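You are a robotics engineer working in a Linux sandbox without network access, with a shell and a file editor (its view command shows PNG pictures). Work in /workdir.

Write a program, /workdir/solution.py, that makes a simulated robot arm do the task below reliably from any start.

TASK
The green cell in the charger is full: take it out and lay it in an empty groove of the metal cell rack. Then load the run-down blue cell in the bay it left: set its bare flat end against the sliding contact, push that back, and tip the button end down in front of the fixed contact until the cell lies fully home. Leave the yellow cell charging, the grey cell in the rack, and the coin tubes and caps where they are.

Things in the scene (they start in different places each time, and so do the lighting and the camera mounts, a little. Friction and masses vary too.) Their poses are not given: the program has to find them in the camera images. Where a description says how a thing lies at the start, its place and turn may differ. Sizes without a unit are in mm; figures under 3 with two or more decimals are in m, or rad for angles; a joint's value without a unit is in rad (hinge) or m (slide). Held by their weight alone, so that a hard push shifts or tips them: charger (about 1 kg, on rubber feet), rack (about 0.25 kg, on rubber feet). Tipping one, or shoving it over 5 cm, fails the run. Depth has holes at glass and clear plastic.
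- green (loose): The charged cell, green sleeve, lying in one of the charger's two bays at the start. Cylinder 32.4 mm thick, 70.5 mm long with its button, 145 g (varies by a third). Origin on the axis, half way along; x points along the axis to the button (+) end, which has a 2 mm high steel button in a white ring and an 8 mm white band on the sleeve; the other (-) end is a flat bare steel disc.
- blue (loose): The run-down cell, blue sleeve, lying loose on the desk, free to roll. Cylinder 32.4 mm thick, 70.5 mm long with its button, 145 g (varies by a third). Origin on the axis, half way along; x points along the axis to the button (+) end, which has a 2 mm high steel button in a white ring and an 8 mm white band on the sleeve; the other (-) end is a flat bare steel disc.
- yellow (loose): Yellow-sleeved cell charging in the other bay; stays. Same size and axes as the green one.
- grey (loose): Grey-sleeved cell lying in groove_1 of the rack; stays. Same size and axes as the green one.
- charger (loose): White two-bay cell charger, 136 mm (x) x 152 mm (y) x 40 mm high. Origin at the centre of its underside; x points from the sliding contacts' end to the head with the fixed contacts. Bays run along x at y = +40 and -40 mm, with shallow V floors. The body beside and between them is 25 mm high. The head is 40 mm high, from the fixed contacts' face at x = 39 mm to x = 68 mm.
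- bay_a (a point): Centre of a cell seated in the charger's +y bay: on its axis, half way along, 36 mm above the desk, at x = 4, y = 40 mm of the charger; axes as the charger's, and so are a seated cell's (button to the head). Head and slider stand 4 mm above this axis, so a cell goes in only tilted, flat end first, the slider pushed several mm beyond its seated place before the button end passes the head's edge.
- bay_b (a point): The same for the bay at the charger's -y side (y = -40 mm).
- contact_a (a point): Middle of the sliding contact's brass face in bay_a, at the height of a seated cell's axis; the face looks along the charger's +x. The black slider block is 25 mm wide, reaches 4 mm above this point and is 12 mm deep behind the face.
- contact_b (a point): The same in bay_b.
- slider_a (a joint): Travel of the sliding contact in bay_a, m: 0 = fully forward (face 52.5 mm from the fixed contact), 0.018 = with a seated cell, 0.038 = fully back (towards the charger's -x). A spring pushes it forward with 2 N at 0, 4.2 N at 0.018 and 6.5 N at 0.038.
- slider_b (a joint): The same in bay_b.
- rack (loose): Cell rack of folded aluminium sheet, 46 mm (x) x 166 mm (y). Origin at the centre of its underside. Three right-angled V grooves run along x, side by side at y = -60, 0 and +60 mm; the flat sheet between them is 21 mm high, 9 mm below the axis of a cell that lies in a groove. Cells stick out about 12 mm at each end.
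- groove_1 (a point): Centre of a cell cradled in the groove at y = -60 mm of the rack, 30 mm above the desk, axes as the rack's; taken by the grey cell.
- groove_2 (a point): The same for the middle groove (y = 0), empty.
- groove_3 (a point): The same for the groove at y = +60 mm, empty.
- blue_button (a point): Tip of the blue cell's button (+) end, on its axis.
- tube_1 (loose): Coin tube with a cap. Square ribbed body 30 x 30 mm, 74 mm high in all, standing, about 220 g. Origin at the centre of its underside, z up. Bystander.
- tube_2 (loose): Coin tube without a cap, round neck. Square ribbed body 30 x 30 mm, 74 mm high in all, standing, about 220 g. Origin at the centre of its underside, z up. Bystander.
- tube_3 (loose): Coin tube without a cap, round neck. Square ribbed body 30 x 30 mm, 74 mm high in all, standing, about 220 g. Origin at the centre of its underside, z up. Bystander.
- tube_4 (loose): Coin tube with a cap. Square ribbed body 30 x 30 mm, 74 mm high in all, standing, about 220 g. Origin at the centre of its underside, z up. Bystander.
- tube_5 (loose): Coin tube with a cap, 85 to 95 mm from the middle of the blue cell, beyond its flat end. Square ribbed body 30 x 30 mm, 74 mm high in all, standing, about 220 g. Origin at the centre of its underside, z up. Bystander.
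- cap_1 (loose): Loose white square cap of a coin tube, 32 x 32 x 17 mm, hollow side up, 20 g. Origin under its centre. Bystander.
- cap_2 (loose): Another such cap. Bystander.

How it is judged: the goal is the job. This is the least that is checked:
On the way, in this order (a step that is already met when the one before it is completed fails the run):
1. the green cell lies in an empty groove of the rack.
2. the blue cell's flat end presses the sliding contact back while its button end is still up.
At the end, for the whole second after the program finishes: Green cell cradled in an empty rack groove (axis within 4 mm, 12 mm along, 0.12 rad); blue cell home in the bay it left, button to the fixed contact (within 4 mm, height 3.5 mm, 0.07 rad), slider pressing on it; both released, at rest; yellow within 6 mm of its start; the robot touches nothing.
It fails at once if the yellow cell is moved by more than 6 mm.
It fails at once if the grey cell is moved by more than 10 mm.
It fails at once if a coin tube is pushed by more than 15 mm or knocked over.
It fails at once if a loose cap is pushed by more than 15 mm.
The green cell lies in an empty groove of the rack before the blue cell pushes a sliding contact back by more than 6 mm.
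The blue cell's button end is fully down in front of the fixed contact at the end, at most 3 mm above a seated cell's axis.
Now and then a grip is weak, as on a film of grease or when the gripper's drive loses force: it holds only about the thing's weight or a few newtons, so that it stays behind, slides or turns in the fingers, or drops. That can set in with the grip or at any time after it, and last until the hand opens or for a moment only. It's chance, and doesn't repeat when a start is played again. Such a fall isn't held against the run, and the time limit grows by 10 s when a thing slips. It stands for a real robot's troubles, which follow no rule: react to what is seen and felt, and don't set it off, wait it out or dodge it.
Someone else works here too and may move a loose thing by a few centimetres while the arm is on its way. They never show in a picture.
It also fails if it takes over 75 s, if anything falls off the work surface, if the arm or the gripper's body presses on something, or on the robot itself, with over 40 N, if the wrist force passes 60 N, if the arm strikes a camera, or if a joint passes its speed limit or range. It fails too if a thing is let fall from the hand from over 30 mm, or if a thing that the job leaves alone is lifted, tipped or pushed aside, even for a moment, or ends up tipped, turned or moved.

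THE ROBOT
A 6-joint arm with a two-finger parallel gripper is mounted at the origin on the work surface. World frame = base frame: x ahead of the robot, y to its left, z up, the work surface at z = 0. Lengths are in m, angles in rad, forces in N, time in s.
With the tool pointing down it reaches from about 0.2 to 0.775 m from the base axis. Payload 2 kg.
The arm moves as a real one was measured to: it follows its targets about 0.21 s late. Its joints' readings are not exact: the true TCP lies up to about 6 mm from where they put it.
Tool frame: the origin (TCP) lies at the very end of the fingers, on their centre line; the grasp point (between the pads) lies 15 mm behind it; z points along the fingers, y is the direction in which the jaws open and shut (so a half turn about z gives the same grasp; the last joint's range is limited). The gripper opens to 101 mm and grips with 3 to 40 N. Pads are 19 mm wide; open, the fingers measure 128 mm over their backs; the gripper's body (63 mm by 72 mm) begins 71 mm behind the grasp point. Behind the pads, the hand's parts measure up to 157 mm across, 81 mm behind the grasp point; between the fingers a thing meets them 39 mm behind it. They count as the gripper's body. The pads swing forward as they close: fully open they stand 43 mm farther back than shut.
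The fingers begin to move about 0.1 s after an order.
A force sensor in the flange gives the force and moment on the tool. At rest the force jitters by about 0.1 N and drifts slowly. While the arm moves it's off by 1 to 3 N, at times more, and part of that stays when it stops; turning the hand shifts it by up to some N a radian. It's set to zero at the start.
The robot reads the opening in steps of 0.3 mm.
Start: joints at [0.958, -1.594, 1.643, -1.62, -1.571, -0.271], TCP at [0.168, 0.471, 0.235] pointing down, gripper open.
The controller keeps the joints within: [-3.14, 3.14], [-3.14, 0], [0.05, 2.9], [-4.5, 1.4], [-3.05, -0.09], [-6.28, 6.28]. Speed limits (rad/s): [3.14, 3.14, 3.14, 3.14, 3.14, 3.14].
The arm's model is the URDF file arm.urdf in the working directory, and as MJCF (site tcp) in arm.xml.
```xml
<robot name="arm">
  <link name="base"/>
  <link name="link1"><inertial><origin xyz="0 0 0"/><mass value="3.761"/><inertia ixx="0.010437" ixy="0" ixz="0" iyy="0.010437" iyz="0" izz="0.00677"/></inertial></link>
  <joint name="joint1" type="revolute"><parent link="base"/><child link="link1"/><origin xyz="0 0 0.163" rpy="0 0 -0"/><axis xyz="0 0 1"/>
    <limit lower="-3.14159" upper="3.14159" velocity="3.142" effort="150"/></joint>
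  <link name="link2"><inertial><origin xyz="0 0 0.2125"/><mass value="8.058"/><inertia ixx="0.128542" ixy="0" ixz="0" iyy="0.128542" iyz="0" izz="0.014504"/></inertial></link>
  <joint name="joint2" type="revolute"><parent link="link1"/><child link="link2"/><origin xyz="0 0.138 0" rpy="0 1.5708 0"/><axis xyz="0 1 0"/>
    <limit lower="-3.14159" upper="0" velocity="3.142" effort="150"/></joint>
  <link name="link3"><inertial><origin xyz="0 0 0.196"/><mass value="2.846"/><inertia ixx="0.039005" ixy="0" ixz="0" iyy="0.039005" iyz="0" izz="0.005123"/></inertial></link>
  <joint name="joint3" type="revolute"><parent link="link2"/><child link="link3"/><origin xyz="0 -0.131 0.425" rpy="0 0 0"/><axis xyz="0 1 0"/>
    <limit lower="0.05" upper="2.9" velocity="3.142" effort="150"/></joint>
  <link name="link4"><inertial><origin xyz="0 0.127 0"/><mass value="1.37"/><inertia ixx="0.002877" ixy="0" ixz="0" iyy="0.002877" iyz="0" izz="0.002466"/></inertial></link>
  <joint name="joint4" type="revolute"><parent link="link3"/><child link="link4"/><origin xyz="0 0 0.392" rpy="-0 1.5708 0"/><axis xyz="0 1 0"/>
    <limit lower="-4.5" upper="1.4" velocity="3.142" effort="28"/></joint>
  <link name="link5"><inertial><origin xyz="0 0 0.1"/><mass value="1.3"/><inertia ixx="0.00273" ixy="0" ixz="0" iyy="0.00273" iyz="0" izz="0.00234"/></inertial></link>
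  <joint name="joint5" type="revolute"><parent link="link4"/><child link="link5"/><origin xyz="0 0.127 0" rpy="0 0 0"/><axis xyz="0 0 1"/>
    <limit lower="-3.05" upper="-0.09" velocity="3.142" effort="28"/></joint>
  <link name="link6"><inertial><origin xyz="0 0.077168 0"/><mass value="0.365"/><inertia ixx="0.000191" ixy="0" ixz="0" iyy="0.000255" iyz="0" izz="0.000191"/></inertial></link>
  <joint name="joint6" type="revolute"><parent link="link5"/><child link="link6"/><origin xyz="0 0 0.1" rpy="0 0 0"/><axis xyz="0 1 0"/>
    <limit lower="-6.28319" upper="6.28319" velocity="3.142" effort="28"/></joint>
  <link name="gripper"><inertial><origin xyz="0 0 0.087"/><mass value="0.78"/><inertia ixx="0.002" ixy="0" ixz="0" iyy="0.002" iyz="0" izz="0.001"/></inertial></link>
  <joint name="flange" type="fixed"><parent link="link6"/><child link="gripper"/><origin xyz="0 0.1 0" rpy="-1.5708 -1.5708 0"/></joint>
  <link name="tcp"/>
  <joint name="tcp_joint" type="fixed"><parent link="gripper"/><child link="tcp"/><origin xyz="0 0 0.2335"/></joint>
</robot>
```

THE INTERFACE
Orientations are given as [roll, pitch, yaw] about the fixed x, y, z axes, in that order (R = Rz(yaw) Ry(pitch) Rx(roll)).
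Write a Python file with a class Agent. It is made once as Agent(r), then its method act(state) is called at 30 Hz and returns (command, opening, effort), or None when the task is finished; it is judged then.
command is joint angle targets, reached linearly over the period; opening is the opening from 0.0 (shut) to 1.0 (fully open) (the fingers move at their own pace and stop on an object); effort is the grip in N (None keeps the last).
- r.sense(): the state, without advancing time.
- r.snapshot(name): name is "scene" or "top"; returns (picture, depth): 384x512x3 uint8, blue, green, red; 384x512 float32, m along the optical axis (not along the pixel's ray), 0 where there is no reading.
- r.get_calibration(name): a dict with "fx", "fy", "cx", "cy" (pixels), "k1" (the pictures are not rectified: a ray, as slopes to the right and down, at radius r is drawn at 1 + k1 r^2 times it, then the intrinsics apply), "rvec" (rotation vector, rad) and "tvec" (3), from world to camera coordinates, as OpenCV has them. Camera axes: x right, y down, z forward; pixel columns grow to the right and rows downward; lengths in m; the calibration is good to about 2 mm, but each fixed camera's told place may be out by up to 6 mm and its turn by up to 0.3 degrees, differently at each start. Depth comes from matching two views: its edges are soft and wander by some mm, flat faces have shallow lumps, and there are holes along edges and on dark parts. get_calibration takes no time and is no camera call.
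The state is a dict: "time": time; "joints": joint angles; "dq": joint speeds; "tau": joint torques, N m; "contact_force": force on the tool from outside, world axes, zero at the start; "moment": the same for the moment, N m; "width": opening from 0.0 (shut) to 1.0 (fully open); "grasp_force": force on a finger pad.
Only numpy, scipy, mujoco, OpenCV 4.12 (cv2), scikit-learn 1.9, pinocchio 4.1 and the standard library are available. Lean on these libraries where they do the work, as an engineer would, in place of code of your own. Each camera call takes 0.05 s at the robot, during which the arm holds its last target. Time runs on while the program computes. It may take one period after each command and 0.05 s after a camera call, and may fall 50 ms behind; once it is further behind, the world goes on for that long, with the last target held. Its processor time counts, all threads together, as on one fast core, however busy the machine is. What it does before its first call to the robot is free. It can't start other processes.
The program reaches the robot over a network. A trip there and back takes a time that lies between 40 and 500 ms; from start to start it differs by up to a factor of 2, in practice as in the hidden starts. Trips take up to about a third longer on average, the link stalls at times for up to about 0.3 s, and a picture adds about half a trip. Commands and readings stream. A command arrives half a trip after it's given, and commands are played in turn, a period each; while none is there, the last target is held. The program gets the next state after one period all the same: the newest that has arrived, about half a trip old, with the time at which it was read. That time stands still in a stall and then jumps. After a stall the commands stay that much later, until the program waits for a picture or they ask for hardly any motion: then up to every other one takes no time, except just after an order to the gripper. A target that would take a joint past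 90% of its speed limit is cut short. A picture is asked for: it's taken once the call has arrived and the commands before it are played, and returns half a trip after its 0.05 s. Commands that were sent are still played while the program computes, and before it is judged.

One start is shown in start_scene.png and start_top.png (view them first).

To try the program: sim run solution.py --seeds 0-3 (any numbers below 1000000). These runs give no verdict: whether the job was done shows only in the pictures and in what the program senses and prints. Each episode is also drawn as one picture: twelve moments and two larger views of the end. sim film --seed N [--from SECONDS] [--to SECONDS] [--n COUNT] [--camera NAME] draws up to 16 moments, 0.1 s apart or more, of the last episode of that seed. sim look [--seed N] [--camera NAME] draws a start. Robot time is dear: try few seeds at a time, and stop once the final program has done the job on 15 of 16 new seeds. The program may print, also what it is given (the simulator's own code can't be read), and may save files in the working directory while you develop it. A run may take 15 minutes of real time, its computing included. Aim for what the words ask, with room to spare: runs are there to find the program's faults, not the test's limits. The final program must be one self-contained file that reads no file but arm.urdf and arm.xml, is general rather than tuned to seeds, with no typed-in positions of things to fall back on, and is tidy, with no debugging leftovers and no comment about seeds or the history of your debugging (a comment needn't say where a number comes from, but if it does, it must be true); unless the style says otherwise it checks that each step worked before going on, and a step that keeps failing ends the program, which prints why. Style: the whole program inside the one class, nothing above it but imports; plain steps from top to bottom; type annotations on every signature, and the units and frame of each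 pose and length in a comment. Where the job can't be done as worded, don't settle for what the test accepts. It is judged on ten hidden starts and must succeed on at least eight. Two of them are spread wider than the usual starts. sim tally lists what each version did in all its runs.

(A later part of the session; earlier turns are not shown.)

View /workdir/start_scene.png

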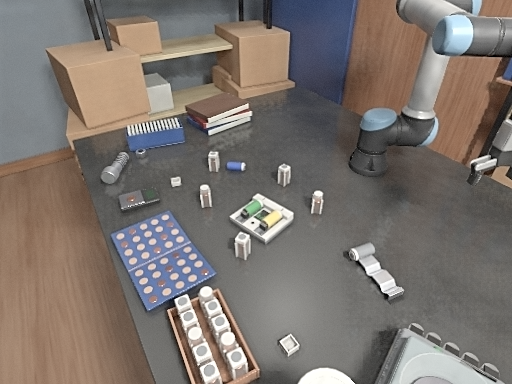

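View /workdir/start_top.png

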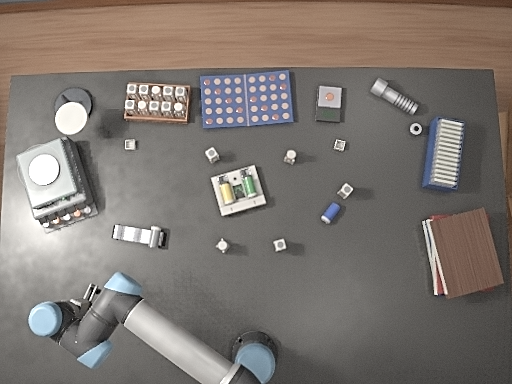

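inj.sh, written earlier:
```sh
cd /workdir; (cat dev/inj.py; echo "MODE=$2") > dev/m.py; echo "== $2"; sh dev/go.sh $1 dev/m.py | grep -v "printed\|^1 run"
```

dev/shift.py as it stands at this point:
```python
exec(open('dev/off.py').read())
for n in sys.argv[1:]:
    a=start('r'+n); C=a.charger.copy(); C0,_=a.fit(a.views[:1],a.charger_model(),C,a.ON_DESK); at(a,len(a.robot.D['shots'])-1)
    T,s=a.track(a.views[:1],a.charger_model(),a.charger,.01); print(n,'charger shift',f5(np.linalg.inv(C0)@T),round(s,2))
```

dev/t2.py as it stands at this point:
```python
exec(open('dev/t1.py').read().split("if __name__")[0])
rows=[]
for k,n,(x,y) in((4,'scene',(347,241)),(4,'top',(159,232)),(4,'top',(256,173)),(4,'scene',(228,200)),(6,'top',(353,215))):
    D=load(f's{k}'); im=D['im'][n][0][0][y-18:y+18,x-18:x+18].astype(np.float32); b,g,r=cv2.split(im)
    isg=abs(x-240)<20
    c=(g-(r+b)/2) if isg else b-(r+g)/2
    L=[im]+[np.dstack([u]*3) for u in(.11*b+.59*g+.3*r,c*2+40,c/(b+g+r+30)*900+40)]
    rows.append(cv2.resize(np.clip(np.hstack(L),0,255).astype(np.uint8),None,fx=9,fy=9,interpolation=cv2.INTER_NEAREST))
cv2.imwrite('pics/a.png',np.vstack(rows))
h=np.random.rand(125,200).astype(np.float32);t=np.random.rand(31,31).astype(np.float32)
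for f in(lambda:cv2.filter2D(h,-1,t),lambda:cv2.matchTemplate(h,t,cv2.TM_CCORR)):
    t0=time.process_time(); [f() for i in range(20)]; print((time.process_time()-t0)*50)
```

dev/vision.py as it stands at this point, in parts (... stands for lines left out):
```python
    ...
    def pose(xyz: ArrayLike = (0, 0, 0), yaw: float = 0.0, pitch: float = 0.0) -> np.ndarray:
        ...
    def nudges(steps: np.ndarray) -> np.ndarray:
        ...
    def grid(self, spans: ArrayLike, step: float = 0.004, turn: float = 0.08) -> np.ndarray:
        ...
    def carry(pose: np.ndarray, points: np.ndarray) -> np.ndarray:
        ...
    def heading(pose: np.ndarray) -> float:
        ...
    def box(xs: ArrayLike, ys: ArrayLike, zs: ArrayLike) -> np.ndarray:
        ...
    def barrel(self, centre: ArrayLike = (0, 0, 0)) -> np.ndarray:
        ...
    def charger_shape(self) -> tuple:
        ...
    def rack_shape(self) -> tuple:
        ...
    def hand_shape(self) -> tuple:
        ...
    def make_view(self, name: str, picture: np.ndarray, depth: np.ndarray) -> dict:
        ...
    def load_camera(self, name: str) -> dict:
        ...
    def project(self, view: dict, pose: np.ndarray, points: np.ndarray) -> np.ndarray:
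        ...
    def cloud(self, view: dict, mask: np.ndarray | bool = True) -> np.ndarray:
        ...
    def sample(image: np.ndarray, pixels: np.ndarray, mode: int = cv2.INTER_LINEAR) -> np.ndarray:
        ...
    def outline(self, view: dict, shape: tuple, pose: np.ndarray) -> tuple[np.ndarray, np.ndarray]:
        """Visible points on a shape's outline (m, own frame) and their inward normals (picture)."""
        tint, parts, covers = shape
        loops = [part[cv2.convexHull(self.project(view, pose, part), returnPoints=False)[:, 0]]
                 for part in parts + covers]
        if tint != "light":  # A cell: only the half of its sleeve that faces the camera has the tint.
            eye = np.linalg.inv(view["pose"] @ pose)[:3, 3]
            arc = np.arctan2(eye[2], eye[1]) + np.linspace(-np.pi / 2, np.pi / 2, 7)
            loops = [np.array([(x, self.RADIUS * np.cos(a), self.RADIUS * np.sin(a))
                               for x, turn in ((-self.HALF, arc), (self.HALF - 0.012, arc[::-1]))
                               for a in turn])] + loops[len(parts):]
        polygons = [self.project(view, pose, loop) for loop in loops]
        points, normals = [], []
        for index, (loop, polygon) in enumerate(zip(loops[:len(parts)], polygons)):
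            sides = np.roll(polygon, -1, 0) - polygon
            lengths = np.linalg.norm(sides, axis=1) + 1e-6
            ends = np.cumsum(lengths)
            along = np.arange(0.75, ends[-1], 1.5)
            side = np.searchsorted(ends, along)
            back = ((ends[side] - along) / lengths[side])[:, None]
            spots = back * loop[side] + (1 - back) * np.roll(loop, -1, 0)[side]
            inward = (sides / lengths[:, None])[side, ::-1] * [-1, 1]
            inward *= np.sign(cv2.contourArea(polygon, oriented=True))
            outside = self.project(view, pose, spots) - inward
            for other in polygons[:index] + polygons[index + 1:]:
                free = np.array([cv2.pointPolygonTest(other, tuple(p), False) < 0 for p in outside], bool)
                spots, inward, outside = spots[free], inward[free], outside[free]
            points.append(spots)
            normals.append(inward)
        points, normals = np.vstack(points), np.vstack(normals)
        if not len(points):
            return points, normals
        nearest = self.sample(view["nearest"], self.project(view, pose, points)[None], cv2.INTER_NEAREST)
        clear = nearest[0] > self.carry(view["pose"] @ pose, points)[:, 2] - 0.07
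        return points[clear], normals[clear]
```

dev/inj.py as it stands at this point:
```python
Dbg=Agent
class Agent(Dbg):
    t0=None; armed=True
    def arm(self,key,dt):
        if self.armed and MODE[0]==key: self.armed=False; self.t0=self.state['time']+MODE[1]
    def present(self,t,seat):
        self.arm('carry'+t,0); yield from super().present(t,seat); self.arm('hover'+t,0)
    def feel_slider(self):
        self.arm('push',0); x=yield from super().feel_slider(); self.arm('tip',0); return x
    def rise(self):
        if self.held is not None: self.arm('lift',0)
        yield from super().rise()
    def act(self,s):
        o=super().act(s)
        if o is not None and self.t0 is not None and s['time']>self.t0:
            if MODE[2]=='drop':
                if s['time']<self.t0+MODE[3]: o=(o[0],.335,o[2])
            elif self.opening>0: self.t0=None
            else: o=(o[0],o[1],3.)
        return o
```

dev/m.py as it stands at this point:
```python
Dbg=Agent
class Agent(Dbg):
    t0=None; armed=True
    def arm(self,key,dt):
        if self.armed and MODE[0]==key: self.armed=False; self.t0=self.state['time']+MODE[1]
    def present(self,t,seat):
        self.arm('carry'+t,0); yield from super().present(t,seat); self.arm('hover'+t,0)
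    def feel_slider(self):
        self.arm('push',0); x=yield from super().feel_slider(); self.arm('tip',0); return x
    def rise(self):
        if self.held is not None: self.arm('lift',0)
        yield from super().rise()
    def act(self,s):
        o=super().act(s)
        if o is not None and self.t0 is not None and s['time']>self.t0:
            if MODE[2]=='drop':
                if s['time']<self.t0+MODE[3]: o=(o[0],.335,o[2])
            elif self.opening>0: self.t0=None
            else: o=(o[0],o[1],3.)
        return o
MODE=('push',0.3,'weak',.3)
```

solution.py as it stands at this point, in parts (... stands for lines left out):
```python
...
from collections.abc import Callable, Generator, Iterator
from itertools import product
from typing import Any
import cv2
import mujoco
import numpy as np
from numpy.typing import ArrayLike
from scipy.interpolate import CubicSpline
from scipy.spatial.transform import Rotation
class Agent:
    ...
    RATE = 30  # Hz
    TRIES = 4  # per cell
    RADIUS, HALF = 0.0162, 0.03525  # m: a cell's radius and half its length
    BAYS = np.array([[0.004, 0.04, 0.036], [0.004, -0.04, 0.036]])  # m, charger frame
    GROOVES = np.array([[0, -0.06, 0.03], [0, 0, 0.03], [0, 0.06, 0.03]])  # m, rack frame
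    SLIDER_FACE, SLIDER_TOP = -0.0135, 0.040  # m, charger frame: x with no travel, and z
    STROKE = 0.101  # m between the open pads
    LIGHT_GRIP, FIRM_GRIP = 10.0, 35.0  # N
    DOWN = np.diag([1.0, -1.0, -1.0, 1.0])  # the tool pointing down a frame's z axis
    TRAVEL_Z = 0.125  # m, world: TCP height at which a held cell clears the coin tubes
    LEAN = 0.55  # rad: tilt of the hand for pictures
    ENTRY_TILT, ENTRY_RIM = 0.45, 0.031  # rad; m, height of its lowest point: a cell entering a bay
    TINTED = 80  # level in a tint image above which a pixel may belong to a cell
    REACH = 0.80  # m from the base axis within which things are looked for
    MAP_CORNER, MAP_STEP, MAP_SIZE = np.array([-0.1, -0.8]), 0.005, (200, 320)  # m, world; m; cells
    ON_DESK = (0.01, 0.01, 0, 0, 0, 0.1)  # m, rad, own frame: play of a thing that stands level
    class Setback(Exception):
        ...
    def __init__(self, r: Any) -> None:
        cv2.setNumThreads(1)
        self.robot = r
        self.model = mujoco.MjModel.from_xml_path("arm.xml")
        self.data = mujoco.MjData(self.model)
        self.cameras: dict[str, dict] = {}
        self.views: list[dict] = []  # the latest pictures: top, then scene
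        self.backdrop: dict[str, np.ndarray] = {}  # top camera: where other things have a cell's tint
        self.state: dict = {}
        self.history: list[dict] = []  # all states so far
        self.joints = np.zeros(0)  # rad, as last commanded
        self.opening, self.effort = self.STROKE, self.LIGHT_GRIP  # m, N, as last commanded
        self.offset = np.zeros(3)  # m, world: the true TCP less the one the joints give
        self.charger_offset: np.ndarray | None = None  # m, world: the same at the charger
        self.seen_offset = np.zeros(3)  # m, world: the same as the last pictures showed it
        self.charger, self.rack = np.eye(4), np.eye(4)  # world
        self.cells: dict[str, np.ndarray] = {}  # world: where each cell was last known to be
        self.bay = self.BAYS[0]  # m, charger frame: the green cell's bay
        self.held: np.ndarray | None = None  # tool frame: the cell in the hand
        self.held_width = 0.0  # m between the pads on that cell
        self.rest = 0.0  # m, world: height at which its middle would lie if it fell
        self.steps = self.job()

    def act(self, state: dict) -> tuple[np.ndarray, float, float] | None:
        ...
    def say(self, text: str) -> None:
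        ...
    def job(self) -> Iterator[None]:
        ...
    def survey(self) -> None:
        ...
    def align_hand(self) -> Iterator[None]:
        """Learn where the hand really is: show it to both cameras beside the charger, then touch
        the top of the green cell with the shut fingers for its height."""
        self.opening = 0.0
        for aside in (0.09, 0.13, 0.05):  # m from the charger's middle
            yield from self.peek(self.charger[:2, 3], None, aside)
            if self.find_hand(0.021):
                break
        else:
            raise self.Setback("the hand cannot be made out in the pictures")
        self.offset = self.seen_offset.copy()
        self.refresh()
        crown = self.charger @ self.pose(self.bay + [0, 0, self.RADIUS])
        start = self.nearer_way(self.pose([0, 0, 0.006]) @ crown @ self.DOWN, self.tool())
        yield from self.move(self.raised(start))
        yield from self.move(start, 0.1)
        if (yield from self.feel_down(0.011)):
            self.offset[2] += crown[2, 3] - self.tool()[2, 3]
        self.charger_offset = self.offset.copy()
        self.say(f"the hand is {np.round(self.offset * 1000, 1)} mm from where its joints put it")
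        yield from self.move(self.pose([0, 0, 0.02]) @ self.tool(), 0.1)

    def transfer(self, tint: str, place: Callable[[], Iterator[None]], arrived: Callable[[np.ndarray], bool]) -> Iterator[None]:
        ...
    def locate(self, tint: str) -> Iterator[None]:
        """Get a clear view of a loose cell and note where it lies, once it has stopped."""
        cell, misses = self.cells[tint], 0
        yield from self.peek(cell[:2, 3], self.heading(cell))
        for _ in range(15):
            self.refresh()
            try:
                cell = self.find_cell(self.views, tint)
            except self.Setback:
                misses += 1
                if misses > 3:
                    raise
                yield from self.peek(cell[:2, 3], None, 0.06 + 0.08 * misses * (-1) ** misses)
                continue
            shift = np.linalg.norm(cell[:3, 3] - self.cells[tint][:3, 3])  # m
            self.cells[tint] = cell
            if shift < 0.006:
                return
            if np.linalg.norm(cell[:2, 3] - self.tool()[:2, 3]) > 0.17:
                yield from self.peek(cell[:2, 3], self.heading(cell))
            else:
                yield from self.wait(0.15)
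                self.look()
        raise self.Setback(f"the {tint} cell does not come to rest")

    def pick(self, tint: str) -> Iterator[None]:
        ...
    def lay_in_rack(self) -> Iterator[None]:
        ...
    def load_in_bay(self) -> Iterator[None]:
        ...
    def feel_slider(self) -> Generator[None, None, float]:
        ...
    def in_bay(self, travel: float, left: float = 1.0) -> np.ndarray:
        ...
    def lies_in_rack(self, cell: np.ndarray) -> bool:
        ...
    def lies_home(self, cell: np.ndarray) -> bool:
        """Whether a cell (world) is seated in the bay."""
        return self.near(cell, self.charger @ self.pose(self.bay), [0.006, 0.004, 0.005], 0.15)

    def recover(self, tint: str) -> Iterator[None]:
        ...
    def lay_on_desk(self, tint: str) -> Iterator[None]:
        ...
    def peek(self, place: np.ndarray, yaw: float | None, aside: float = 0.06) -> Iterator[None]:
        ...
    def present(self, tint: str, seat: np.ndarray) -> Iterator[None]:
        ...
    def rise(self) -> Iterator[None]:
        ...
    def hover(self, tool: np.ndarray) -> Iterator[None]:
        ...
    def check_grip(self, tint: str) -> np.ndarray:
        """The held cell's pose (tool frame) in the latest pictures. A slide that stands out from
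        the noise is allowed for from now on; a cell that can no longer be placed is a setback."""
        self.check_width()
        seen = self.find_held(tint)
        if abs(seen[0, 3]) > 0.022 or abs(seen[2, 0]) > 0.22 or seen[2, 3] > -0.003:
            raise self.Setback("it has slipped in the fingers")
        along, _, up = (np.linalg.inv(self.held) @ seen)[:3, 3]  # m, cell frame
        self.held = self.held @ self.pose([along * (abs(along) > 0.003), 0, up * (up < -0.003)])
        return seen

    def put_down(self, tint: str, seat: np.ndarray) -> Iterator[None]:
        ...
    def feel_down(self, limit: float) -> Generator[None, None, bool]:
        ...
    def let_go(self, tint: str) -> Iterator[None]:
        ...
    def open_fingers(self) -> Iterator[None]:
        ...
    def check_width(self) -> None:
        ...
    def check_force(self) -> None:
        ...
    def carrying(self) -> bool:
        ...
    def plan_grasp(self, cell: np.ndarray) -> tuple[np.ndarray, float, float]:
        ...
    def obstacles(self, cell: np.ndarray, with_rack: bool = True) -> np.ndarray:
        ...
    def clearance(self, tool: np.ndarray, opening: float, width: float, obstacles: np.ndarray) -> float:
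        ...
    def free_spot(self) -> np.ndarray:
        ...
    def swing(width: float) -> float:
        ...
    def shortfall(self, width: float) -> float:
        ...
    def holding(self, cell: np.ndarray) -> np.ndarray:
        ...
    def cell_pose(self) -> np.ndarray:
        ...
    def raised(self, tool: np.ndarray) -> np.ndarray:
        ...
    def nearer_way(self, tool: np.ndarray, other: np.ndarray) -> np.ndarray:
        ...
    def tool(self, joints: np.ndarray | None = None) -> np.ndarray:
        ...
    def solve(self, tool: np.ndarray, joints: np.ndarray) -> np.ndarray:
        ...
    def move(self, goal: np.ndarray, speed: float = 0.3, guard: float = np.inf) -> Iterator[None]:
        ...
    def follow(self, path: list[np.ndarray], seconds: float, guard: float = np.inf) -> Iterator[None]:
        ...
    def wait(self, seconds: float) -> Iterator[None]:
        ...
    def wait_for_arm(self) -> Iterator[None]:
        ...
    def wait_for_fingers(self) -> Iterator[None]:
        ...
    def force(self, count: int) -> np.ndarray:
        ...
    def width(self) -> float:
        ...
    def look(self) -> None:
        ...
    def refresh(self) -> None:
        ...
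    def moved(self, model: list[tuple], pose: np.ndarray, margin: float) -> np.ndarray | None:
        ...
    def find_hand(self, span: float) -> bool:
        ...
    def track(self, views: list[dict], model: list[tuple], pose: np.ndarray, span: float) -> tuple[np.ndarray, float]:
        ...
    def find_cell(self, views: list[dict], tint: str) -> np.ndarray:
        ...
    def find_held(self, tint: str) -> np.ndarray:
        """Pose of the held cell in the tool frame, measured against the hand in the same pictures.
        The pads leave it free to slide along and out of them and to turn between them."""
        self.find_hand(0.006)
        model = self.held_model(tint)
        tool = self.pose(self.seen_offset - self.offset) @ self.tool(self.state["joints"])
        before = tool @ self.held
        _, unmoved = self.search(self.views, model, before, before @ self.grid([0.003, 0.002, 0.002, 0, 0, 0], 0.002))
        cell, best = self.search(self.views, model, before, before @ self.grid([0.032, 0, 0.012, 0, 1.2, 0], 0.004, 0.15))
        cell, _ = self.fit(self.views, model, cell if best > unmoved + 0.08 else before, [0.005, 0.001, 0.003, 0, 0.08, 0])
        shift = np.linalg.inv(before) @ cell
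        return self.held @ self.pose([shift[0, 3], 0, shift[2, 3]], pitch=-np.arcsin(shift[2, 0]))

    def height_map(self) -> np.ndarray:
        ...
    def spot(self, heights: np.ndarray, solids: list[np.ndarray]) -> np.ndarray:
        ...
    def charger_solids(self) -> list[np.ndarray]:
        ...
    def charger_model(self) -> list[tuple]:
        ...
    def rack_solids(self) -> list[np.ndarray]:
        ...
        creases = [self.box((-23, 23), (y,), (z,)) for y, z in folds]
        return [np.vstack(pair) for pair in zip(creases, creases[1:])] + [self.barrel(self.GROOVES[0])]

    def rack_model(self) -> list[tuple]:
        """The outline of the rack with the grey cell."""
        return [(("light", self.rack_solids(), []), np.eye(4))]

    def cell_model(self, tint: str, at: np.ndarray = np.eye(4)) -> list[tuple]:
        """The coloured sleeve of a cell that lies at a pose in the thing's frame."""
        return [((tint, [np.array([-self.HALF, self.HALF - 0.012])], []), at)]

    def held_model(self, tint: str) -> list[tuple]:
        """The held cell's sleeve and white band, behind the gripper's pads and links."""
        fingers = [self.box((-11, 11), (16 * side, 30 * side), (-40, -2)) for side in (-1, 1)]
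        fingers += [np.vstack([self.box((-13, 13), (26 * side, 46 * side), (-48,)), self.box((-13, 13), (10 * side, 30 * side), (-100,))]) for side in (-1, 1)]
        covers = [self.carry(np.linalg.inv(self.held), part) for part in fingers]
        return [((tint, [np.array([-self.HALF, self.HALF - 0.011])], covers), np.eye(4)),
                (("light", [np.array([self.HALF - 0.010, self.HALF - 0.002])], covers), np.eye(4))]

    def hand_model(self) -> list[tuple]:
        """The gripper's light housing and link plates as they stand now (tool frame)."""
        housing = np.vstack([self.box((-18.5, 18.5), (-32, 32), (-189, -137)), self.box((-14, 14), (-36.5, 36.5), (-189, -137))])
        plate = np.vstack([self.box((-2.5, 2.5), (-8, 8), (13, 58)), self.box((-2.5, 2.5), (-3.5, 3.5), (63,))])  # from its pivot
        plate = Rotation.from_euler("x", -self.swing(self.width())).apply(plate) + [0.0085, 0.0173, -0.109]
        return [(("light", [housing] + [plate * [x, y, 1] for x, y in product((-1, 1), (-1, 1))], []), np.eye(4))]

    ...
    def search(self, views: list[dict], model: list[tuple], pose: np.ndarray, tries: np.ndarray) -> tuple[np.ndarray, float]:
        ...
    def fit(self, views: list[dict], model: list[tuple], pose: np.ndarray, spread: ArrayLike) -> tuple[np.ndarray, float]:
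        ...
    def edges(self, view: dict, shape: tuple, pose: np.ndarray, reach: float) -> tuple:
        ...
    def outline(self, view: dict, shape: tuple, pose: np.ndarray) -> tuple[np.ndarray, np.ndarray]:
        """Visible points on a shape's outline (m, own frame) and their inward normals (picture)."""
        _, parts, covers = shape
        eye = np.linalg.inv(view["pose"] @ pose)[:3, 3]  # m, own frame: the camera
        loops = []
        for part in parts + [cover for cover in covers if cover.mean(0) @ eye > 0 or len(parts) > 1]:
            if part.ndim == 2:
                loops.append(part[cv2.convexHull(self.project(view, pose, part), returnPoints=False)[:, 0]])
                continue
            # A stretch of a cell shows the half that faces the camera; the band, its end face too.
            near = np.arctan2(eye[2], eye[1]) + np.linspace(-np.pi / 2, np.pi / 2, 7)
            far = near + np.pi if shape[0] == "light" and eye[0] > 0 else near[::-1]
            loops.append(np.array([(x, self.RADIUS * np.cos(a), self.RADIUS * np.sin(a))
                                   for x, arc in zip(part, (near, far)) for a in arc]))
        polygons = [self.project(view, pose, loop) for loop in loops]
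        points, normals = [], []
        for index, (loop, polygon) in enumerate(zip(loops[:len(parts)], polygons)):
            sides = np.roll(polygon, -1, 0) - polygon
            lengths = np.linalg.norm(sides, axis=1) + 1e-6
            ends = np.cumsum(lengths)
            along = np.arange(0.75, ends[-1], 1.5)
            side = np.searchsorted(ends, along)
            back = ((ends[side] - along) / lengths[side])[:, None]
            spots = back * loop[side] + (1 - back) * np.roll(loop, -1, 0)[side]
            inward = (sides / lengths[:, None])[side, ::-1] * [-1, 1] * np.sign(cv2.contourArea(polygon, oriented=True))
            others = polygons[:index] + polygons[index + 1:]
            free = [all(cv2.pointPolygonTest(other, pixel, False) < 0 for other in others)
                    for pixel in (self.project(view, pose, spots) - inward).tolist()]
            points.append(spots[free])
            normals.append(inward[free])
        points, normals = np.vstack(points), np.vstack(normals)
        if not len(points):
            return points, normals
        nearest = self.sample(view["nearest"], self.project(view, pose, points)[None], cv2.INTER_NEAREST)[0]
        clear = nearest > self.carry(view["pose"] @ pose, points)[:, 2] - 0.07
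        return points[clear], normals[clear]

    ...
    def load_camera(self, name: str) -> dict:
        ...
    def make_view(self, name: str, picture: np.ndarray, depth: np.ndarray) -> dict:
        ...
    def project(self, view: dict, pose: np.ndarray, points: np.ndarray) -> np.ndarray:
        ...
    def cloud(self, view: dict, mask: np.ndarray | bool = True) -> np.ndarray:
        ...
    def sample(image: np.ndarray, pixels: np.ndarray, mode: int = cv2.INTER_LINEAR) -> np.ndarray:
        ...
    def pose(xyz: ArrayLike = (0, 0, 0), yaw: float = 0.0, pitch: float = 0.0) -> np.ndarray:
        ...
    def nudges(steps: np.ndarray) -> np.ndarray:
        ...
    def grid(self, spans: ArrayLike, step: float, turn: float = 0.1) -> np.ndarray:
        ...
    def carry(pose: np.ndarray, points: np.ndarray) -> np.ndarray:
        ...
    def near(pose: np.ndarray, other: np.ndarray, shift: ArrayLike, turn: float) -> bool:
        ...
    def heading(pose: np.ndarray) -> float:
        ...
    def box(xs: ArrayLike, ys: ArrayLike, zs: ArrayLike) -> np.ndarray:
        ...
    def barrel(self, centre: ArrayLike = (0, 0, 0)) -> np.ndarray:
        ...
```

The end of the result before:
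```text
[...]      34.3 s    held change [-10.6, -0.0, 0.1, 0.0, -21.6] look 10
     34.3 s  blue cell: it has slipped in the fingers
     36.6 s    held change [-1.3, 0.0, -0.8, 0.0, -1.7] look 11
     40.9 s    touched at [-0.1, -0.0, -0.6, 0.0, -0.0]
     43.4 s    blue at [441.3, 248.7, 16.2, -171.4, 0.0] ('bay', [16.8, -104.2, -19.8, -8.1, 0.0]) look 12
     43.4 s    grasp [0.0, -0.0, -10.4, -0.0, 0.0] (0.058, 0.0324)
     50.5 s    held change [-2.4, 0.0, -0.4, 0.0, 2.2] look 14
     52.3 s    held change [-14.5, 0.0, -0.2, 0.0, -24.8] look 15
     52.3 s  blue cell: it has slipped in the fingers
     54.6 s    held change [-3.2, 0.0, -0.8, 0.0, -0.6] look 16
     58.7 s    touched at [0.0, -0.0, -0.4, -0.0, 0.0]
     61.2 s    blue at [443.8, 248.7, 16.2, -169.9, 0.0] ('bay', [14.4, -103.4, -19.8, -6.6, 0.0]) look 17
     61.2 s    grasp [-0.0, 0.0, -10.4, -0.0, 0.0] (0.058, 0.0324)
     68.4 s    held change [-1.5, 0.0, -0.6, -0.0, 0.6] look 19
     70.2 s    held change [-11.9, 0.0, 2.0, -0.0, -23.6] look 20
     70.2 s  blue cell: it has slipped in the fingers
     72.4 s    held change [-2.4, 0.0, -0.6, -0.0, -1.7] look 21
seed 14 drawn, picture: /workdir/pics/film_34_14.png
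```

```bash
cd /workdir; cat > dev/t11.py <<'E'
exec(open('dev/off.py').read())
a=start('r'+sys.argv[1]); row=[]
for k in map(int,sys.argv[2:]):
    at(a,k); t='blue' if k>5 else 'green'; h=a.find_held(t); tool=a.pose(a.seen_offset-a.offset)@a.tool(a.state['joints']); m=a.held_model(t)
    print(k,a.seen_offset-a.offset,f5(np.linalg.inv(a.held)@h))
    for T in(tool@a.held,tool@h):
        print([[round(a.search([v],[x],T,T[None])[1],2) for x in m] for v in a.views],[[len(a.outline(v,x[0],T)[0]) for x in m] for v in a.views])
        row.append(np.vstack([draw(a,v,m,T,22,9) for v in a.views]))
cv2.imwrite('pics/a.png',np.hstack(row))
E
python dev/t11.py 14 9 10
```

View /workdir/pics/a.png

```text
9 [-0. -0.  0.] [-3.5, -0.0, -0.8, 0.0, 0.2]
[[0.33, 0.01], [0.74, 0.19]] [[15, 19], [29, 14]]
[[0.32, 0.07], [0.76, 0.49]] [[14, 19], [28, 14]]
10 [-0. -0.  0.] [-10.6, -0.0, 0.1, 0.0, -21.6]
[[0.2, -0.16], [0.74, 0.0]] [[10, 18], [25, 0]]
[[0.3, 0.33], [0.61, 0.0]] [[11, 17], [27, 3]]
```

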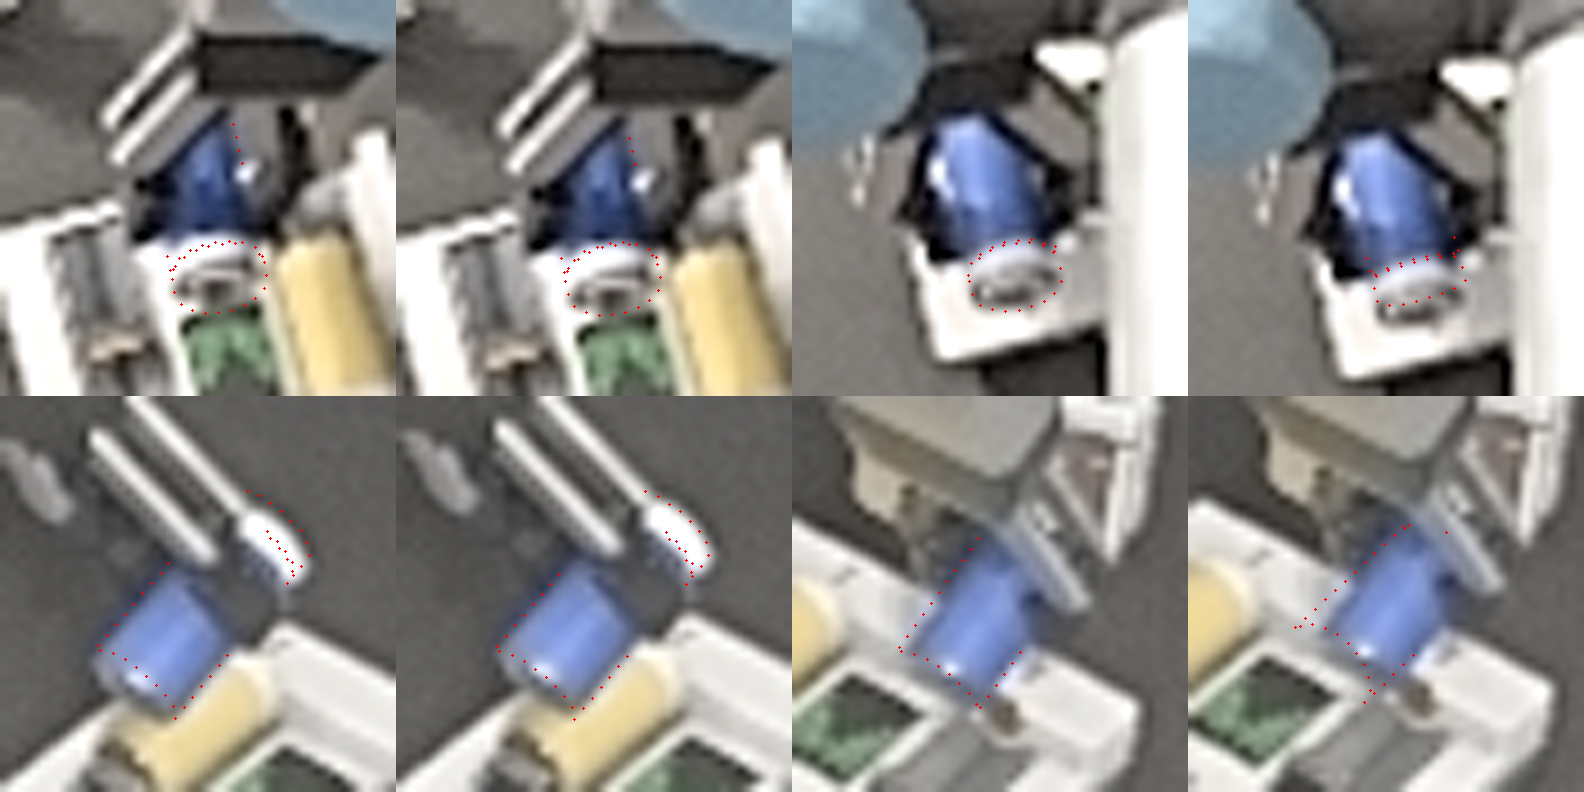

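```bash
cd /workdir; cat > dev/t12.py <<'E'
exec(open('dev/off.py').read())
res={}
def est(a,t,mode):
    m=a.held_model(t); tool=a.pose(a.seen_offset-a.offset)@a.tool(a.state['joints']); before=tool@a.held
    ms=m if mode=='both' else m[:1]
    _,u=a.search(a.views,ms,before,before@a.grid([.003,.002,.002,0,0,0],.002)); c,b=a.search(a.views,ms,before,before@a.grid([.032,0,.012,0,1.2,0],.004,.15))
    c,s=a.fit(a.views,m if mode!='sleeve' else ms,c if b>u+.1 else before,[.005,.001,.003,0,.08,0])
    return c,b-u
for n in(1,5,6,7,8,9,10,11,12,13,14):
    a=start(f'r{n}')
    for k,sh in enumerate(a.robot.D['shots']):
        if sh['held'] is None or sh['s']['width']<.25 or (n==11 and k==3) or(n==14 and k>11): continue
        at(a,k); t='green' if np.linalg.norm((sh['cells']['green']-sh['rack'])[:2,3])>.1 or k<8 and n==11 else 'blue'
        if n==11 and k==8: t='green'
        a.find_hand(.006); h=a.held; h0=np.diag([np.sign(h[0,0]),-np.sign(h[0,0]),-1,1.]); h0[2,3]=-.0104; tool=a.pose(a.seen_offset-a.offset)@a.tool(a.state['joints']); o=[]
        for mode in('sleeve','mix'):
            a.held=h0; c,g=est(a,t,mode); e=np.array(f5(np.linalg.inv(tool@h0)@c))[[0,2,4]]; o+=[e,round(g,2)]; res.setdefault(mode,[]).append(e)
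        for P in(a.pose([.012,0,0]),a.pose([-.012,0,0]),a.pose(pitch=.4),a.pose([0,0,.007])):
            a.held=h0@P; c,g=est(a,t,'sleeve'); o+=[np.array(f5(np.linalg.inv(tool@h0)@c))[[0,2,4]].round().astype(int)]
        print(n,k,t[0],*o)
for m in res: print(m,np.mean(res[m],0),np.std(res[m],0))
E
python dev/t12.py
```

```text
1 3 g [-1.9 -2.8  2.2] 0.01 [-1.5 -3.6  0.2] 0.01 [-1 -5  1] [-4 -3  2] [-2 -7 -4] [-1 -5  1]
1 4 g [-1.1 -0.6 -0.2] -0.0 [-1.6 -0.8 -0.5] -0.0 [10 -2  0] [-9  2  0] [-15   6   2] [-3  5  0]
1 9 b [-0.2 -2.1  0.7] -0.0 [-1.9 -2.9 -0.3] -0.0 [ 0 -3  1] [ 0 -2  0] [-1 -3 -2] [-1 -3  0]
1 10 b [1.6 0.3 1.3] 0.0 [-0.5  0.   1.1] 0.0 [11  0  0] [4 1 8] [ -6   1 -20] [2 4 4]
1 11 b [ 2.2 -0.3  1.5] -0.01 [-0.9 -1.3  0.5] -0.01 [3 0 2] [2 0 2] [ -2  -4 -17] [3 2 3]
5 3 g [-2.8 -0.6 -1.1] -0.02 [-3.1 -0.7 -0.9] -0.02 [-3 -1  0] [-3  0 -1] [-3 -2 -2] [-3  2  0]
5 4 g [-1.4  1.6 -0.1] -0.01 [-3.6  0.8 -0.6] -0.01 [0 4 0] [-12   1   0] [ -6   3 -14] [1 5 0]
5 8 b [-1.9 -1.1  0.1] -0.01 [-2.5 -1.1  0.9] -0.01 [-2 -2  1] [-2 -2  0] [-3 -2 -2] [-1  1  2]
5 9 b [ 0.  -0.3  3.1] -0.01 [-1.8 -1.   2.8] -0.01 [0 0 6] [-1 -2  2] [-1 -1  0] [1 2 3]
5 10 b [ 0.  -1.2  3.8] 0.01 [-1.6 -1.   4. ] 0.01 [1 0 6] [1 0 7] [ 0 -1  4] [1 1 4]
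6 3 g [-1.6 -0.2  1. ] -0.01 [-2.5 -1.9  1.6] -0.01 [11  0  0] [-12   0   0] [  0   0 -23] [-1  6  0]
6 4 g [-0.2  1.5  0.5] 0.01 [-0.8  1.3  1.5] 0.01 [0 4 0] [0 4 1] [ -5   1 -21] [0 6 1]
6 11 b [ 3.5 -2.1  1.5] -0.01 [ 3.3 -2.   2.4] -0.01 [ 4 -2  2] [ 4 -3  2] [ 4 -2 -1] [4 1 1]
6 12 b [ 4.4 -2.1  2.5] -0.0 [ 4.2 -1.6  4. ] -0.0 [ 6 -2  3] [ 5 -2  2] [  1   0 -23] [4 3 0]
6 13 b [ 3.  -0.6  0. ] -0.0 [ 2.5 -1.8  0.8] -0.0 [5 0 2] [ 4 -1  1] [  0   2 -21] [ 4  4 -2]
7 3 g [-2.6 -0.9 -0.5] -0.01 [-5.  -1.2 -1.1] -0.01 [-3 -1  0] [-5  0 -2] [-4 -3 -5] [-2  4  3]
7 4 g [-0.9  0.4  0.9] 0.02 [-1.5  1.1  2.1] 0.02 [10  0  0] [-6 -2 -1] [9 9 3] [5 6 1]
7 9 b [-1.  -0.8  0.7] -0.01 [-1.5 -0.7  0.9] -0.01 [-1 -1  1] [-1 -1  0] [-1  0 -1] [0 2 2]
7 10 b [ 1.8 -0.9  2.3] 0.0 [ 0.1 -0.7  3.8] 0.0 [ 2 -1  2] [ 2 -1  3] [ 1 -1  3] [2 1 4]
7 11 b [ 0.5 -1.2  0.6] -0.01 [-1.9 -1.5  1. ] -0.01 [ 1 -2  6] [-1 -4  2] [ -3   3 -18] [0 1 0]
8 3 g [-3.1 -2.6 -0.2] -0.01 [-4.6 -1.6 -1.5] -0.01 [-3 -4 -1] [-3 -4  0] [-4 -3 -4] [-2  4  3]
8 4 g [ 0.2 -0.3  1.9] -0.0 [-0.8  0.   2.9] -0.0 [ 8  2 -1] [-11  -1   1] [0 0 3] [5 5 2]
8 8 b [ 1.2 -0.5  0.3] -0.01 [ 1.2 -0.5  0.3] -0.01 [2 0 2] [1 0 1] [ 1 -1 -3] [2 2 2]
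8 9 b [2.9 0.  2.2] -0.0 [2.5 1.  3.4] -0.0 [7 4 8] [6 0 9] [  0  -3 -20] [4 4 2]
8 10 b [ 1.6 -0.9  1.7] -0.0 [3.2 0.5 3.7] -0.0 [6 1 4] [ 3 -2  7] [ -1   0 -22] [3 5 0]
9 3 g [-0.9 -0.5 -0.1] -0.0 [-1.3 -1.2 -1.4] -0.0 [-1 -3  0] [-12   0   0] [-2 -4 -5] [0 2 4]
9 4 g [ 0.7 -0.6  0.5] -0.0 [-0.8 -1.2 -1.7] -0.0 [12  0  1] [1 0 1] [ -3  -1 -21] [2 2 4]
9 8 b [-2.7 -1.7  2.4] -0.0 [-4.8 -1.6  0.5] -0.0 [-4 -3 -5] [-5 -2  0] [ -1  -3 -21] [-2  0  3]
9 9 b [-0.6 -0.4  2.7] -0.0 [-3.3 -0.9  2.2] -0.0 [-23  -2 -42] [-3 -1  0] [-28  -2 -56] [-1  3  3]
9 10 b [-1.7 -1.7  2.5] 0.01 [-1.1 -0.8  5.3] 0.01 [ 0 -1  8] [-4 -3  1] [-20   8 -78] [-1  1  4]
10 3 g [ 1.5 -1.3  1.4] -0.01 [ 0.6 -1.4  2.5] -0.01 [4 0 3] [ 4 -2  7] [2 0 3] [3 4 1]
10 4 g [-2.3 -0.6 -1.3] -0.0 [-2.7 -0.5 -1.3] -0.0 [ 0 -4 -1] [-6  2 -3] [-16  12  -6] [-6  4 -2]
10 8 b [-3.  -1.2  0. ] -0.01 [-3.6 -1.1  1. ] -0.01 [-3 -3  0] [-3 -1  1] [-3 -2 -2] [-3  1  1]
10 9 b [-2.1 -1.   2.3] -0.0 [-3.6 -0.7  2.1] -0.0 [-2 -2  7] [-3 -1  1] [-4 -2 -3] [-2  2  2]
10 10 b [-2. -1.  1.] 0.0 [-3.4 -1.3  1.3] 0.0 [-2 -2  6] [-3 -2  1] [-4 -1 -2] [-2  2  1]
11 7 g [-2.  -2.1  1.6] 0.0 [-3.8 -2.2  0.8] 0.0 [-3 -3  1] [-5 -2  0] [ -1  -1 -22] [-1  2  2]
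11 8 g [-0.8  0.2 -0. ] -0.0 [-3.   0.2  1. ] -0.0 [12  0  0] [-10   0   0] [ -2   1 -22] [0 6 0]
11 12 b [-0.8 -1.   1.6] -0.01 [-1.8 -0.9  1.4] -0.01 [-1 -1  2] [-1 -2  1] [-1 -2  3] [0 2 3]
11 13 b [-0.2  0.3  1.6] -0.01 [-1.3  0.3  1.8] -0.01 [1 0 7] [0 0 2] [ -1   2 -20] [1 3 3]
11 14 b [0.3 0.8 1.5] -0.0 [-0.4  0.5  2.8] -0.0 [1 1 7] [0 0 1] [ -3   4 -18] [1 3 1]
12 3 g [-2.7 -1.7 -0.2] -0.01 [-3.5 -1.2  0. ] -0.01 [-5 -3 -7] [-7 -2 -2] [ -2  -1 -21] [-3  3  2]
12 4 g [-2.  -0.1  1. ] 0.0 [-2.2 -0.9 -0.2] 0.0 [12  0  1] [-11   1   0] [  0   0 -23] [-1  6  0]
12 8 b [1.5 0.2 1. ] -0.01 [ 1.3 -0.   2.4] -0.01 [2 0 1] [1 0 1] [1 0 0] [2 2 1]
12 9 b [ 2.4 -0.6  2.6] -0.0 [ 1.8 -0.7  3.3] -0.0 [ 4 -1  9] [3 0 3] [ 1  0 -2] [3 2 4]
12 10 b [ 2.7 -0.9  3.5] -0.01 [ 0.6 -0.9  1.4] -0.01 [5 0 5] [ 3 -2  4] [ 2 -1  4] [3 2 2]
12 14 b [-0.4  0.5 -0.4] -0.01 [-2.8 -0.4 -2.4] -0.01 [ 0  0 -1] [-1  0 -1] [ -3  -4 -18] [1 2 0]
12 15 b [-1.2 -1.   0.4] -0.02 [-1.7 -1.   0.4] -0.02 [ 0 -2  6] [-1 -1  0] [ -3   0 -19] [0 2 1]
12 16 b [-0.2 -0.8  1.6] -0.01 [-2.7 -1.3 -0.8] -0.01 [ 2 -2  7] [-4 -3 -5] [ -4   5 -19] [2 2 3]
13 3 g [-0.7 -1.6  0.3] -0.01 [-2.4 -1.9 -0.3] -0.01 [10 -1  1] [-10  -2  -1] [ -4   1 -21] [0 1 1]
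13 4 g [ 0.  -0.1 -0. ] -0.0 [-1.6 -0.7 -0.2] -0.0 [12  0  0] [-11   0   0] [ -1   0 -23] [1 6 0]
13 8 b [-1.5 -3.8  0.3] 0.0 [-2.  -4.3  0.6] 0.0 [-1 -5  0] [-2 -5  0] [-2 -5 -2] [-2 -5  0]
13 9 b [-0.4  0.  -0.7] -0.0 [-0.8  0.4 -0.7] -0.0 [0 0 0] [0 0 0] [ -3  -1 -20] [1 3 0]
13 10 b [0.8 0.3 0. ] 0.0 [-0.   0.2  1.2] 0.0 [1 0 0] [1 0 0] [ -4   1 -21] [1 3 0]
14 3 g [-0.8 -3.4  3. ] 0.04 [-3.4 -4.7  0.6] 0.04 [-2 -8  0] [-2 -8 -1] [-4 -8 -5] [-2 -6  0]
14 4 g [-1.8  0.3  0.2] -0.01 [-3.  -0.5 -0.4] -0.01 [12  0  0] [-11   0   0] [ -1  -1 -22] [-2  5  2]
14 9 b [-3.2 -0.6  0.1] -0.01 [-3.5 -0.7  0.3] -0.01 [-4 -1 -1] [-5 -1 -2] [ -4  -4 -19] [-2  1  1]
14 10 b [-0.6  0.4  2.3] -0.01 [-0.2  1.8  3.7] -0.01 [1 3 8] [-4  0 -1] [-5  2 -5] [-2  3  2]
14 11 b [-1.6 -0.7  1.5] -0.03 [-3.7 -0.7 -0.1] -0.03 [0 0 7] [-3 -1  0] [-4 -2 -3] [-1  1  3]
sleeve [-0.4 -0.8  1. ] [1.8 1.  1.2]
mix [-1.5 -0.9  1. ] [2.1 1.2 1.7]
```

```bash
cd /workdir; python - <<'E'
s=open('solution.py').read()
def swap(start,end,new):
    global s
    a=s.index(start); b=s.index(end,a); s=s[:a]+new+s[b:]
def rep(a,b):
    global s
    assert a in s,a
    s=s.replace(a,b)
swap("    def cell_model","    def hand_model",'''    def cell_model(self, tint: str, at: np.ndarray = np.eye(4)) -> list[tuple]:
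        """The coloured sleeve of a cell that lies at a pose in the thing's frame."""
        return [((tint, [self.barrel()], []), at)]

    def held_model(self, tint: str) -> list[tuple]:
        """The held cell's sleeve, and the pads and links that may hide it."""
        pad = self.box((-11, 11), (16, 30), (-40, -2))  # m, tool frame
        link = np.vstack([self.box((-13, 13), (26, 46), (-48,)), self.box((-13, 13), (10, 30), (-100,))])
        covers = [self.carry(np.linalg.inv(self.held), part * [1, side, 1]) for part in (pad, link) for side in (-1, 1)]
        return [((tint, [self.barrel()], covers), np.eye(4))]

''')
swap("        _, parts, covers = shape","        polygons = [self.project",'''        tint, parts, covers = shape
        sleeve = []
        if tint != "light":  # A cell: its tint shows on the half that faces the camera, up to the band.
            eye = np.linalg.inv(view["pose"] @ pose)[:3, 3]  # m, cell frame
            arc = np.arctan2(eye[2], eye[1]) + np.linspace(-np.pi / 2, np.pi / 2, 7)
            sleeve = [np.array([(x, self.RADIUS * np.cos(a), self.RADIUS * np.sin(a))
                                for x, turn in ((-self.HALF, arc), (self.HALF - 0.0115, arc[::-1])) for a in turn])]
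            covers = [cover for cover in covers if cover.mean(0) @ eye > 0]
        loops = sleeve + [part[cv2.convexHull(self.project(view, pose, part), returnPoints=False)[:, 0]]
                          for part in parts[len(sleeve):] + covers]
''')
rep("best > unmoved + 0.08","best > unmoved + 0.055")
rep("up * (up < -0.003)","up * (up < -0.004)")
rep('''        self.refresh()
        crown =''','''        self.refresh()
        self.seated = (np.linalg.inv(self.charger) @ self.find_cell(self.views, "green"))[:3, 3]
        crown =''')
rep('''        self.held: np''','''        self.seated = self.BAYS[0]  # m, charger frame: where the pictures put a cell that is home there
        self.held: np''')
rep("self.near(cell, self.charger @ self.pose(self.bay), [0.006, 0.004, 0.005], 0.15)","self.near(cell, self.charger @ self.pose(self.seated), [0.005, 0.004, 0.0025], 0.14)")
open('solution.py','w').write(s)
s=open('dev/inj.py').read().replace("""                if s['time']<self.t0+MODE[3]: o=(o[0],.335,o[2])""","""                self.n=getattr(self,'n',0)+1
                if self.n<MODE[3]*30: o=(o[0],.335,o[2])""")
open('dev/inj.py','w').write(s)
E
sh dev/inj.sh 14 "('push',0.3,'weak',.3)"|tail -n +12;  sh dev/inj.sh 15 "('hoverblue',1.3,'drop',.3)"; sh dev/inj.sh 16 "('carryblue',0.7,'drop',.3)"; sh dev/inj.sh 17 "('hovergreen',1.6,'drop',.3)"
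```

```text
     20.9 s  the green cell is in place
     23.7 s    blue at [423.3, 323.0, 16.2, -109.0, 0.0] ('bay', [12.8, -180.5, -19.8, 54.3, 0.0]) look 6
     23.7 s    grasp [0.0, 0.0, -10.4, -0.0, 0.0] (0.058, 0.0324)
     31.1 s    held change [-2.7, 0.0, -1.1, 0.0, 0.7] look 8
     32.9 s    held change [-1.0, 0.0, -0.1, 0.0, 2.2] look 9
     35.2 s  the slider was met -2.7 mm from where it was foreseen
     36.9 s    held change [-2.5, -0.0, -0.6, 0.0, 2.9] look 10
     40.0 s    touched at [0.4, 0.1, 2.7, -0.0, 0.1]
     42.4 s    blue at [488.1, 153.5, 35.2, -163.4, -2.0] ('bay', [-0.7, 0.4, -0.8, -0.1, -2.0]) look 11
     42.4 s  the blue cell is in place
     42.4 s  done
seed 14 drawn, picture: /workdir/pics/film_35_14.png
== ('hoverblue',1.3,'drop',.3)
seed 15: ran (55.87 s, 1.12 s of it while the program computed)
  peaks (forces smoothed over 0.04 s; joint_speed as a share of its limit): {'wrist_N': 27.47, 'joint_speed': 0.7}
      0.3 s    blue at [476.9, 309.8, 16.2, 173.0, 0.0] ('bay', [140.2, -273.7, -19.8, 14.0, 0.0]) look 0
      3.9 s    green at [510.6, 4.5, 38.4, 159.7, -2.7] ('bay', [-0.7, -0.9, 2.4, 0.7, -2.7]) look 1
      6.6 s  the hand is [-3.8  3.6 -3.2] mm from where its joints put it
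      7.0 s    grasp [0.0, 0.0, -10.4, 0.0, 0.0] (0.058, 0.0324)
     13.9 s    held change [-2.2, 0.0, -1.8, 0.0, 1.7] look 3
     16.3 s    held change [-0.3, 0.0, 0.3, 0.0, -0.1] look 4
     18.9 s    touched at [0.2, -0.7, 1.8, -0.0, 0.0]
     21.3 s    green at [412.3, -204.6, 30.9, 11.1, -2.3] ('rack', [-5.2, 60.6, 30.9, -2.5, -2.3]) look 5
     21.3 s  the green cell is in place
     24.0 s    blue at [479.1, 309.1, 16.2, 173.1, 0.0] ('bay', [137.9, -273.9, -19.8, 14.1, 0.0]) look 6
     24.0 s    grasp [10.0, 0.0, -10.4, -180.0, 0.0] (0.058, 0.0324)
     31.6 s    held change [0.7, 0.0, -0.6, 0.0, -0.3] look 8
     33.5 s    held change [-6.7, 0.0, -15.5, 0.0, 9.6] look 9
     33.5 s  blue cell: it has slipped in the fingers
     33.9 s  blue cell: it has slipped out of the fingers
     36.2 s    blue at [491.4, 11.3, 52.0, 158.9, 27.7] ('bay', [19.6, -0.3, 16.0, -0.1, 27.7]) look 10
     36.8 s    blue at [491.3, 11.7, 52.0, 156.8, 29.4] ('bay', [19.9, -0.7, 16.0, -2.2, 29.4]) look 11
     36.8 s    grasp [0.0, 0.0, -10.4, -180.0, -0.0] (0.058, 0.0324)
     43.0 s    held change [-1.2, 0.0, -1.5, 0.0, -1.0] look 13
     44.8 s    held change [-2.4, 0.0, -2.6, 0.0, 0.2] look 14
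     47.1 s  the slider was met -4.7 mm from where it was foreseen
     48.8 s    held change [-2.0, 0.0, -1.9, -0.0, 0.3] look 15
     52.1 s    touched at [-0.2, -0.4, 2.6, 0.0, -0.0]
     54.4 s    blue at [508.4, 5.5, 38.0, 157.4, 2.2] ('bay', [1.7, -1.0, 2.0, -1.6, 2.2]) look 16
     54.4 s  the blue cell is in place
     54.4 s  done
seed 15 drawn, picture: /workdir/pics/film_36_15.png
== ('carryblue',0.7,'drop',.3)
seed 16: ran (55.63 s, 1.17 s of it while the program computed)
  peaks (forces smoothed over 0.04 s; joint_speed as a share of its limit): {'wrist_N': 19.46, 'joint_speed': 0.74}
      0.3 s    blue at [408.2, -359.8, 16.2, -107.4, 0.0] ('bay', [-6.0, 506.5, -19.8, 79.8, 0.0]) look 0
      3.6 s    green at [466.4, 143.7, 36.7, 173.0, -2.7] ('bay', [-1.0, -0.2, 0.7, 0.2, -2.7]) look 1
      6.1 s  the hand is [-7.4 -6.7 -3.1] mm from where its joints put it
      6.4 s    grasp [0.0, -0.0, -10.4, 0.0, 0.0] (0.058, 0.0324)
     14.7 s    held change [-1.2, 0.0, 0.3, 0.0, 0.6] look 3
     17.1 s    held change [-0.7, 0.0, -0.2, 0.0, 1.7] look 4
     19.6 s    touched at [0.1, 0.7, 2.7, 0.0, 0.0]
     22.0 s    green at [482.5, 379.9, 32.0, -38.1, 1.0] ('rack', [-0.6, 60.4, 32.0, -0.1, 1.0]) look 5
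     22.0 s  the green cell is in place
     25.1 s    blue at [408.7, -359.9, 16.2, -107.8, 0.0] ('bay', [-6.5, 506.6, -19.8, 79.3, 0.0]) look 6
     25.1 s    grasp [-0.0, -0.0, -10.4, -0.0, 0.0] (0.058, 0.0324)
     31.8 s  blue cell: it has slipped out of the fingers
     33.6 s    blue at [417.5, -92.1, 16.2, -122.6, 0.0] ('bay', [18.1, 239.8, -19.8, 64.5, 0.0]) look 8
     34.2 s    blue at [417.3, -91.8, 16.2, -123.3, 0.0] ('bay', [18.3, 239.6, -19.8, 63.9, 0.0]) look 9
     34.2 s    grasp [0.0, 0.0, -10.4, -0.0, 0.0] (0.058, 0.0324)
     42.5 s    held change [1.6, 0.0, -2.3, -0.0, 1.2] look 11
     44.4 s    held change [3.4, -0.0, -0.3, -0.0, 0.4] look 12
     46.8 s  the slider was met -0.5 mm from where it was foreseen
     48.5 s    held change [0.9, -0.0, -2.0, -0.0, 2.6] look 13
     51.8 s    touched at [0.5, -0.2, 1.6, 0.0, 0.1]
     54.2 s    blue at [467.6, 142.6, 37.4, 174.4, -4.6] ('bay', [-2.3, 0.7, 1.4, 1.6, -4.6]) look 14
     54.2 s  the blue cell is in place
     54.2 s  done
seed 16 drawn, picture: /workdir/pics/film_37_16.png
== ('hovergreen',1.6,'drop',.3)
seed 17: ran (40.87 s, 0.68 s of it while the program computed)
  peaks (forces smoothed over 0.04 s; joint_speed as a share of its limit): {'wrist_N': 16.41, 'joint_speed': 0.67}
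      0.2 s    blue at [494.8, -364.2, 16.2, 168.1, 0.0] ('bay', [63.5, 483.2, -19.8, -5.9, 0.0]) look 0
      3.6 s    green at [608.5, 110.2, 37.9, 173.9, 0.1] ('bay', [0.3, -0.5, 1.9, -0.1, 0.1]) look 1
      6.5 s  the hand is [-11.    6.   -3.5] mm from where its joints put it
      6.9 s    grasp [0.0, 0.0, -10.4, -0.0, 0.0] (0.058, 0.0324)
     12.4 s    held change [0.0, -0.0, -0.8, -0.0, -0.1] look 3
     14.5 s    held change [2.1, -0.0, -11.5, -0.0, 43.7] look 4
     14.5 s  green cell: it has slipped in the fingers
     15.0 s  green cell: it has slipped out of the fingers
     17.4 s    green at [486.2, 256.7, 32.3, -177.9, -3.5] ('rack', [3.2, 60.7, 32.3, -0.6, -3.5]) look 5
     17.9 s    green at [485.8, 256.8, 32.1, -177.7, -3.6] ('rack', [3.5, 60.5, 32.1, -0.3, -3.6]) look 6
     17.9 s  the green cell is in place
     20.6 s    blue at [495.5, -364.7, 16.2, 168.5, 0.0] ('bay', [62.8, 483.6, -19.8, -5.5, 0.0]) look 7
     20.6 s    grasp [0.0, -0.0, -10.4, 0.0, 0.0] (0.058, 0.0324)
     28.1 s    held change [-2.2, 0.0, -0.7, 0.0, 1.0] look 9
     29.9 s    held change [-1.5, 0.0, -0.8, 0.0, 2.5] look 10
     32.2 s  the slider was met -2.7 mm from where it was foreseen
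     33.9 s    held change [-0.4, 0.0, 0.9, 0.0, 2.4] look 11
     37.2 s    touched at [0.4, -0.2, 1.2, 0.0, 0.1]
     39.5 s    blue at [608.9, 109.6, 37.4, 175.1, -1.6] ('bay', [-0.3, 0.1, 1.4, 1.2, -1.6]) look 12
     39.5 s  the blue cell is in place
     39.5 s  done
seed 17 drawn, picture: /workdir/pics/film_38_17.png
```

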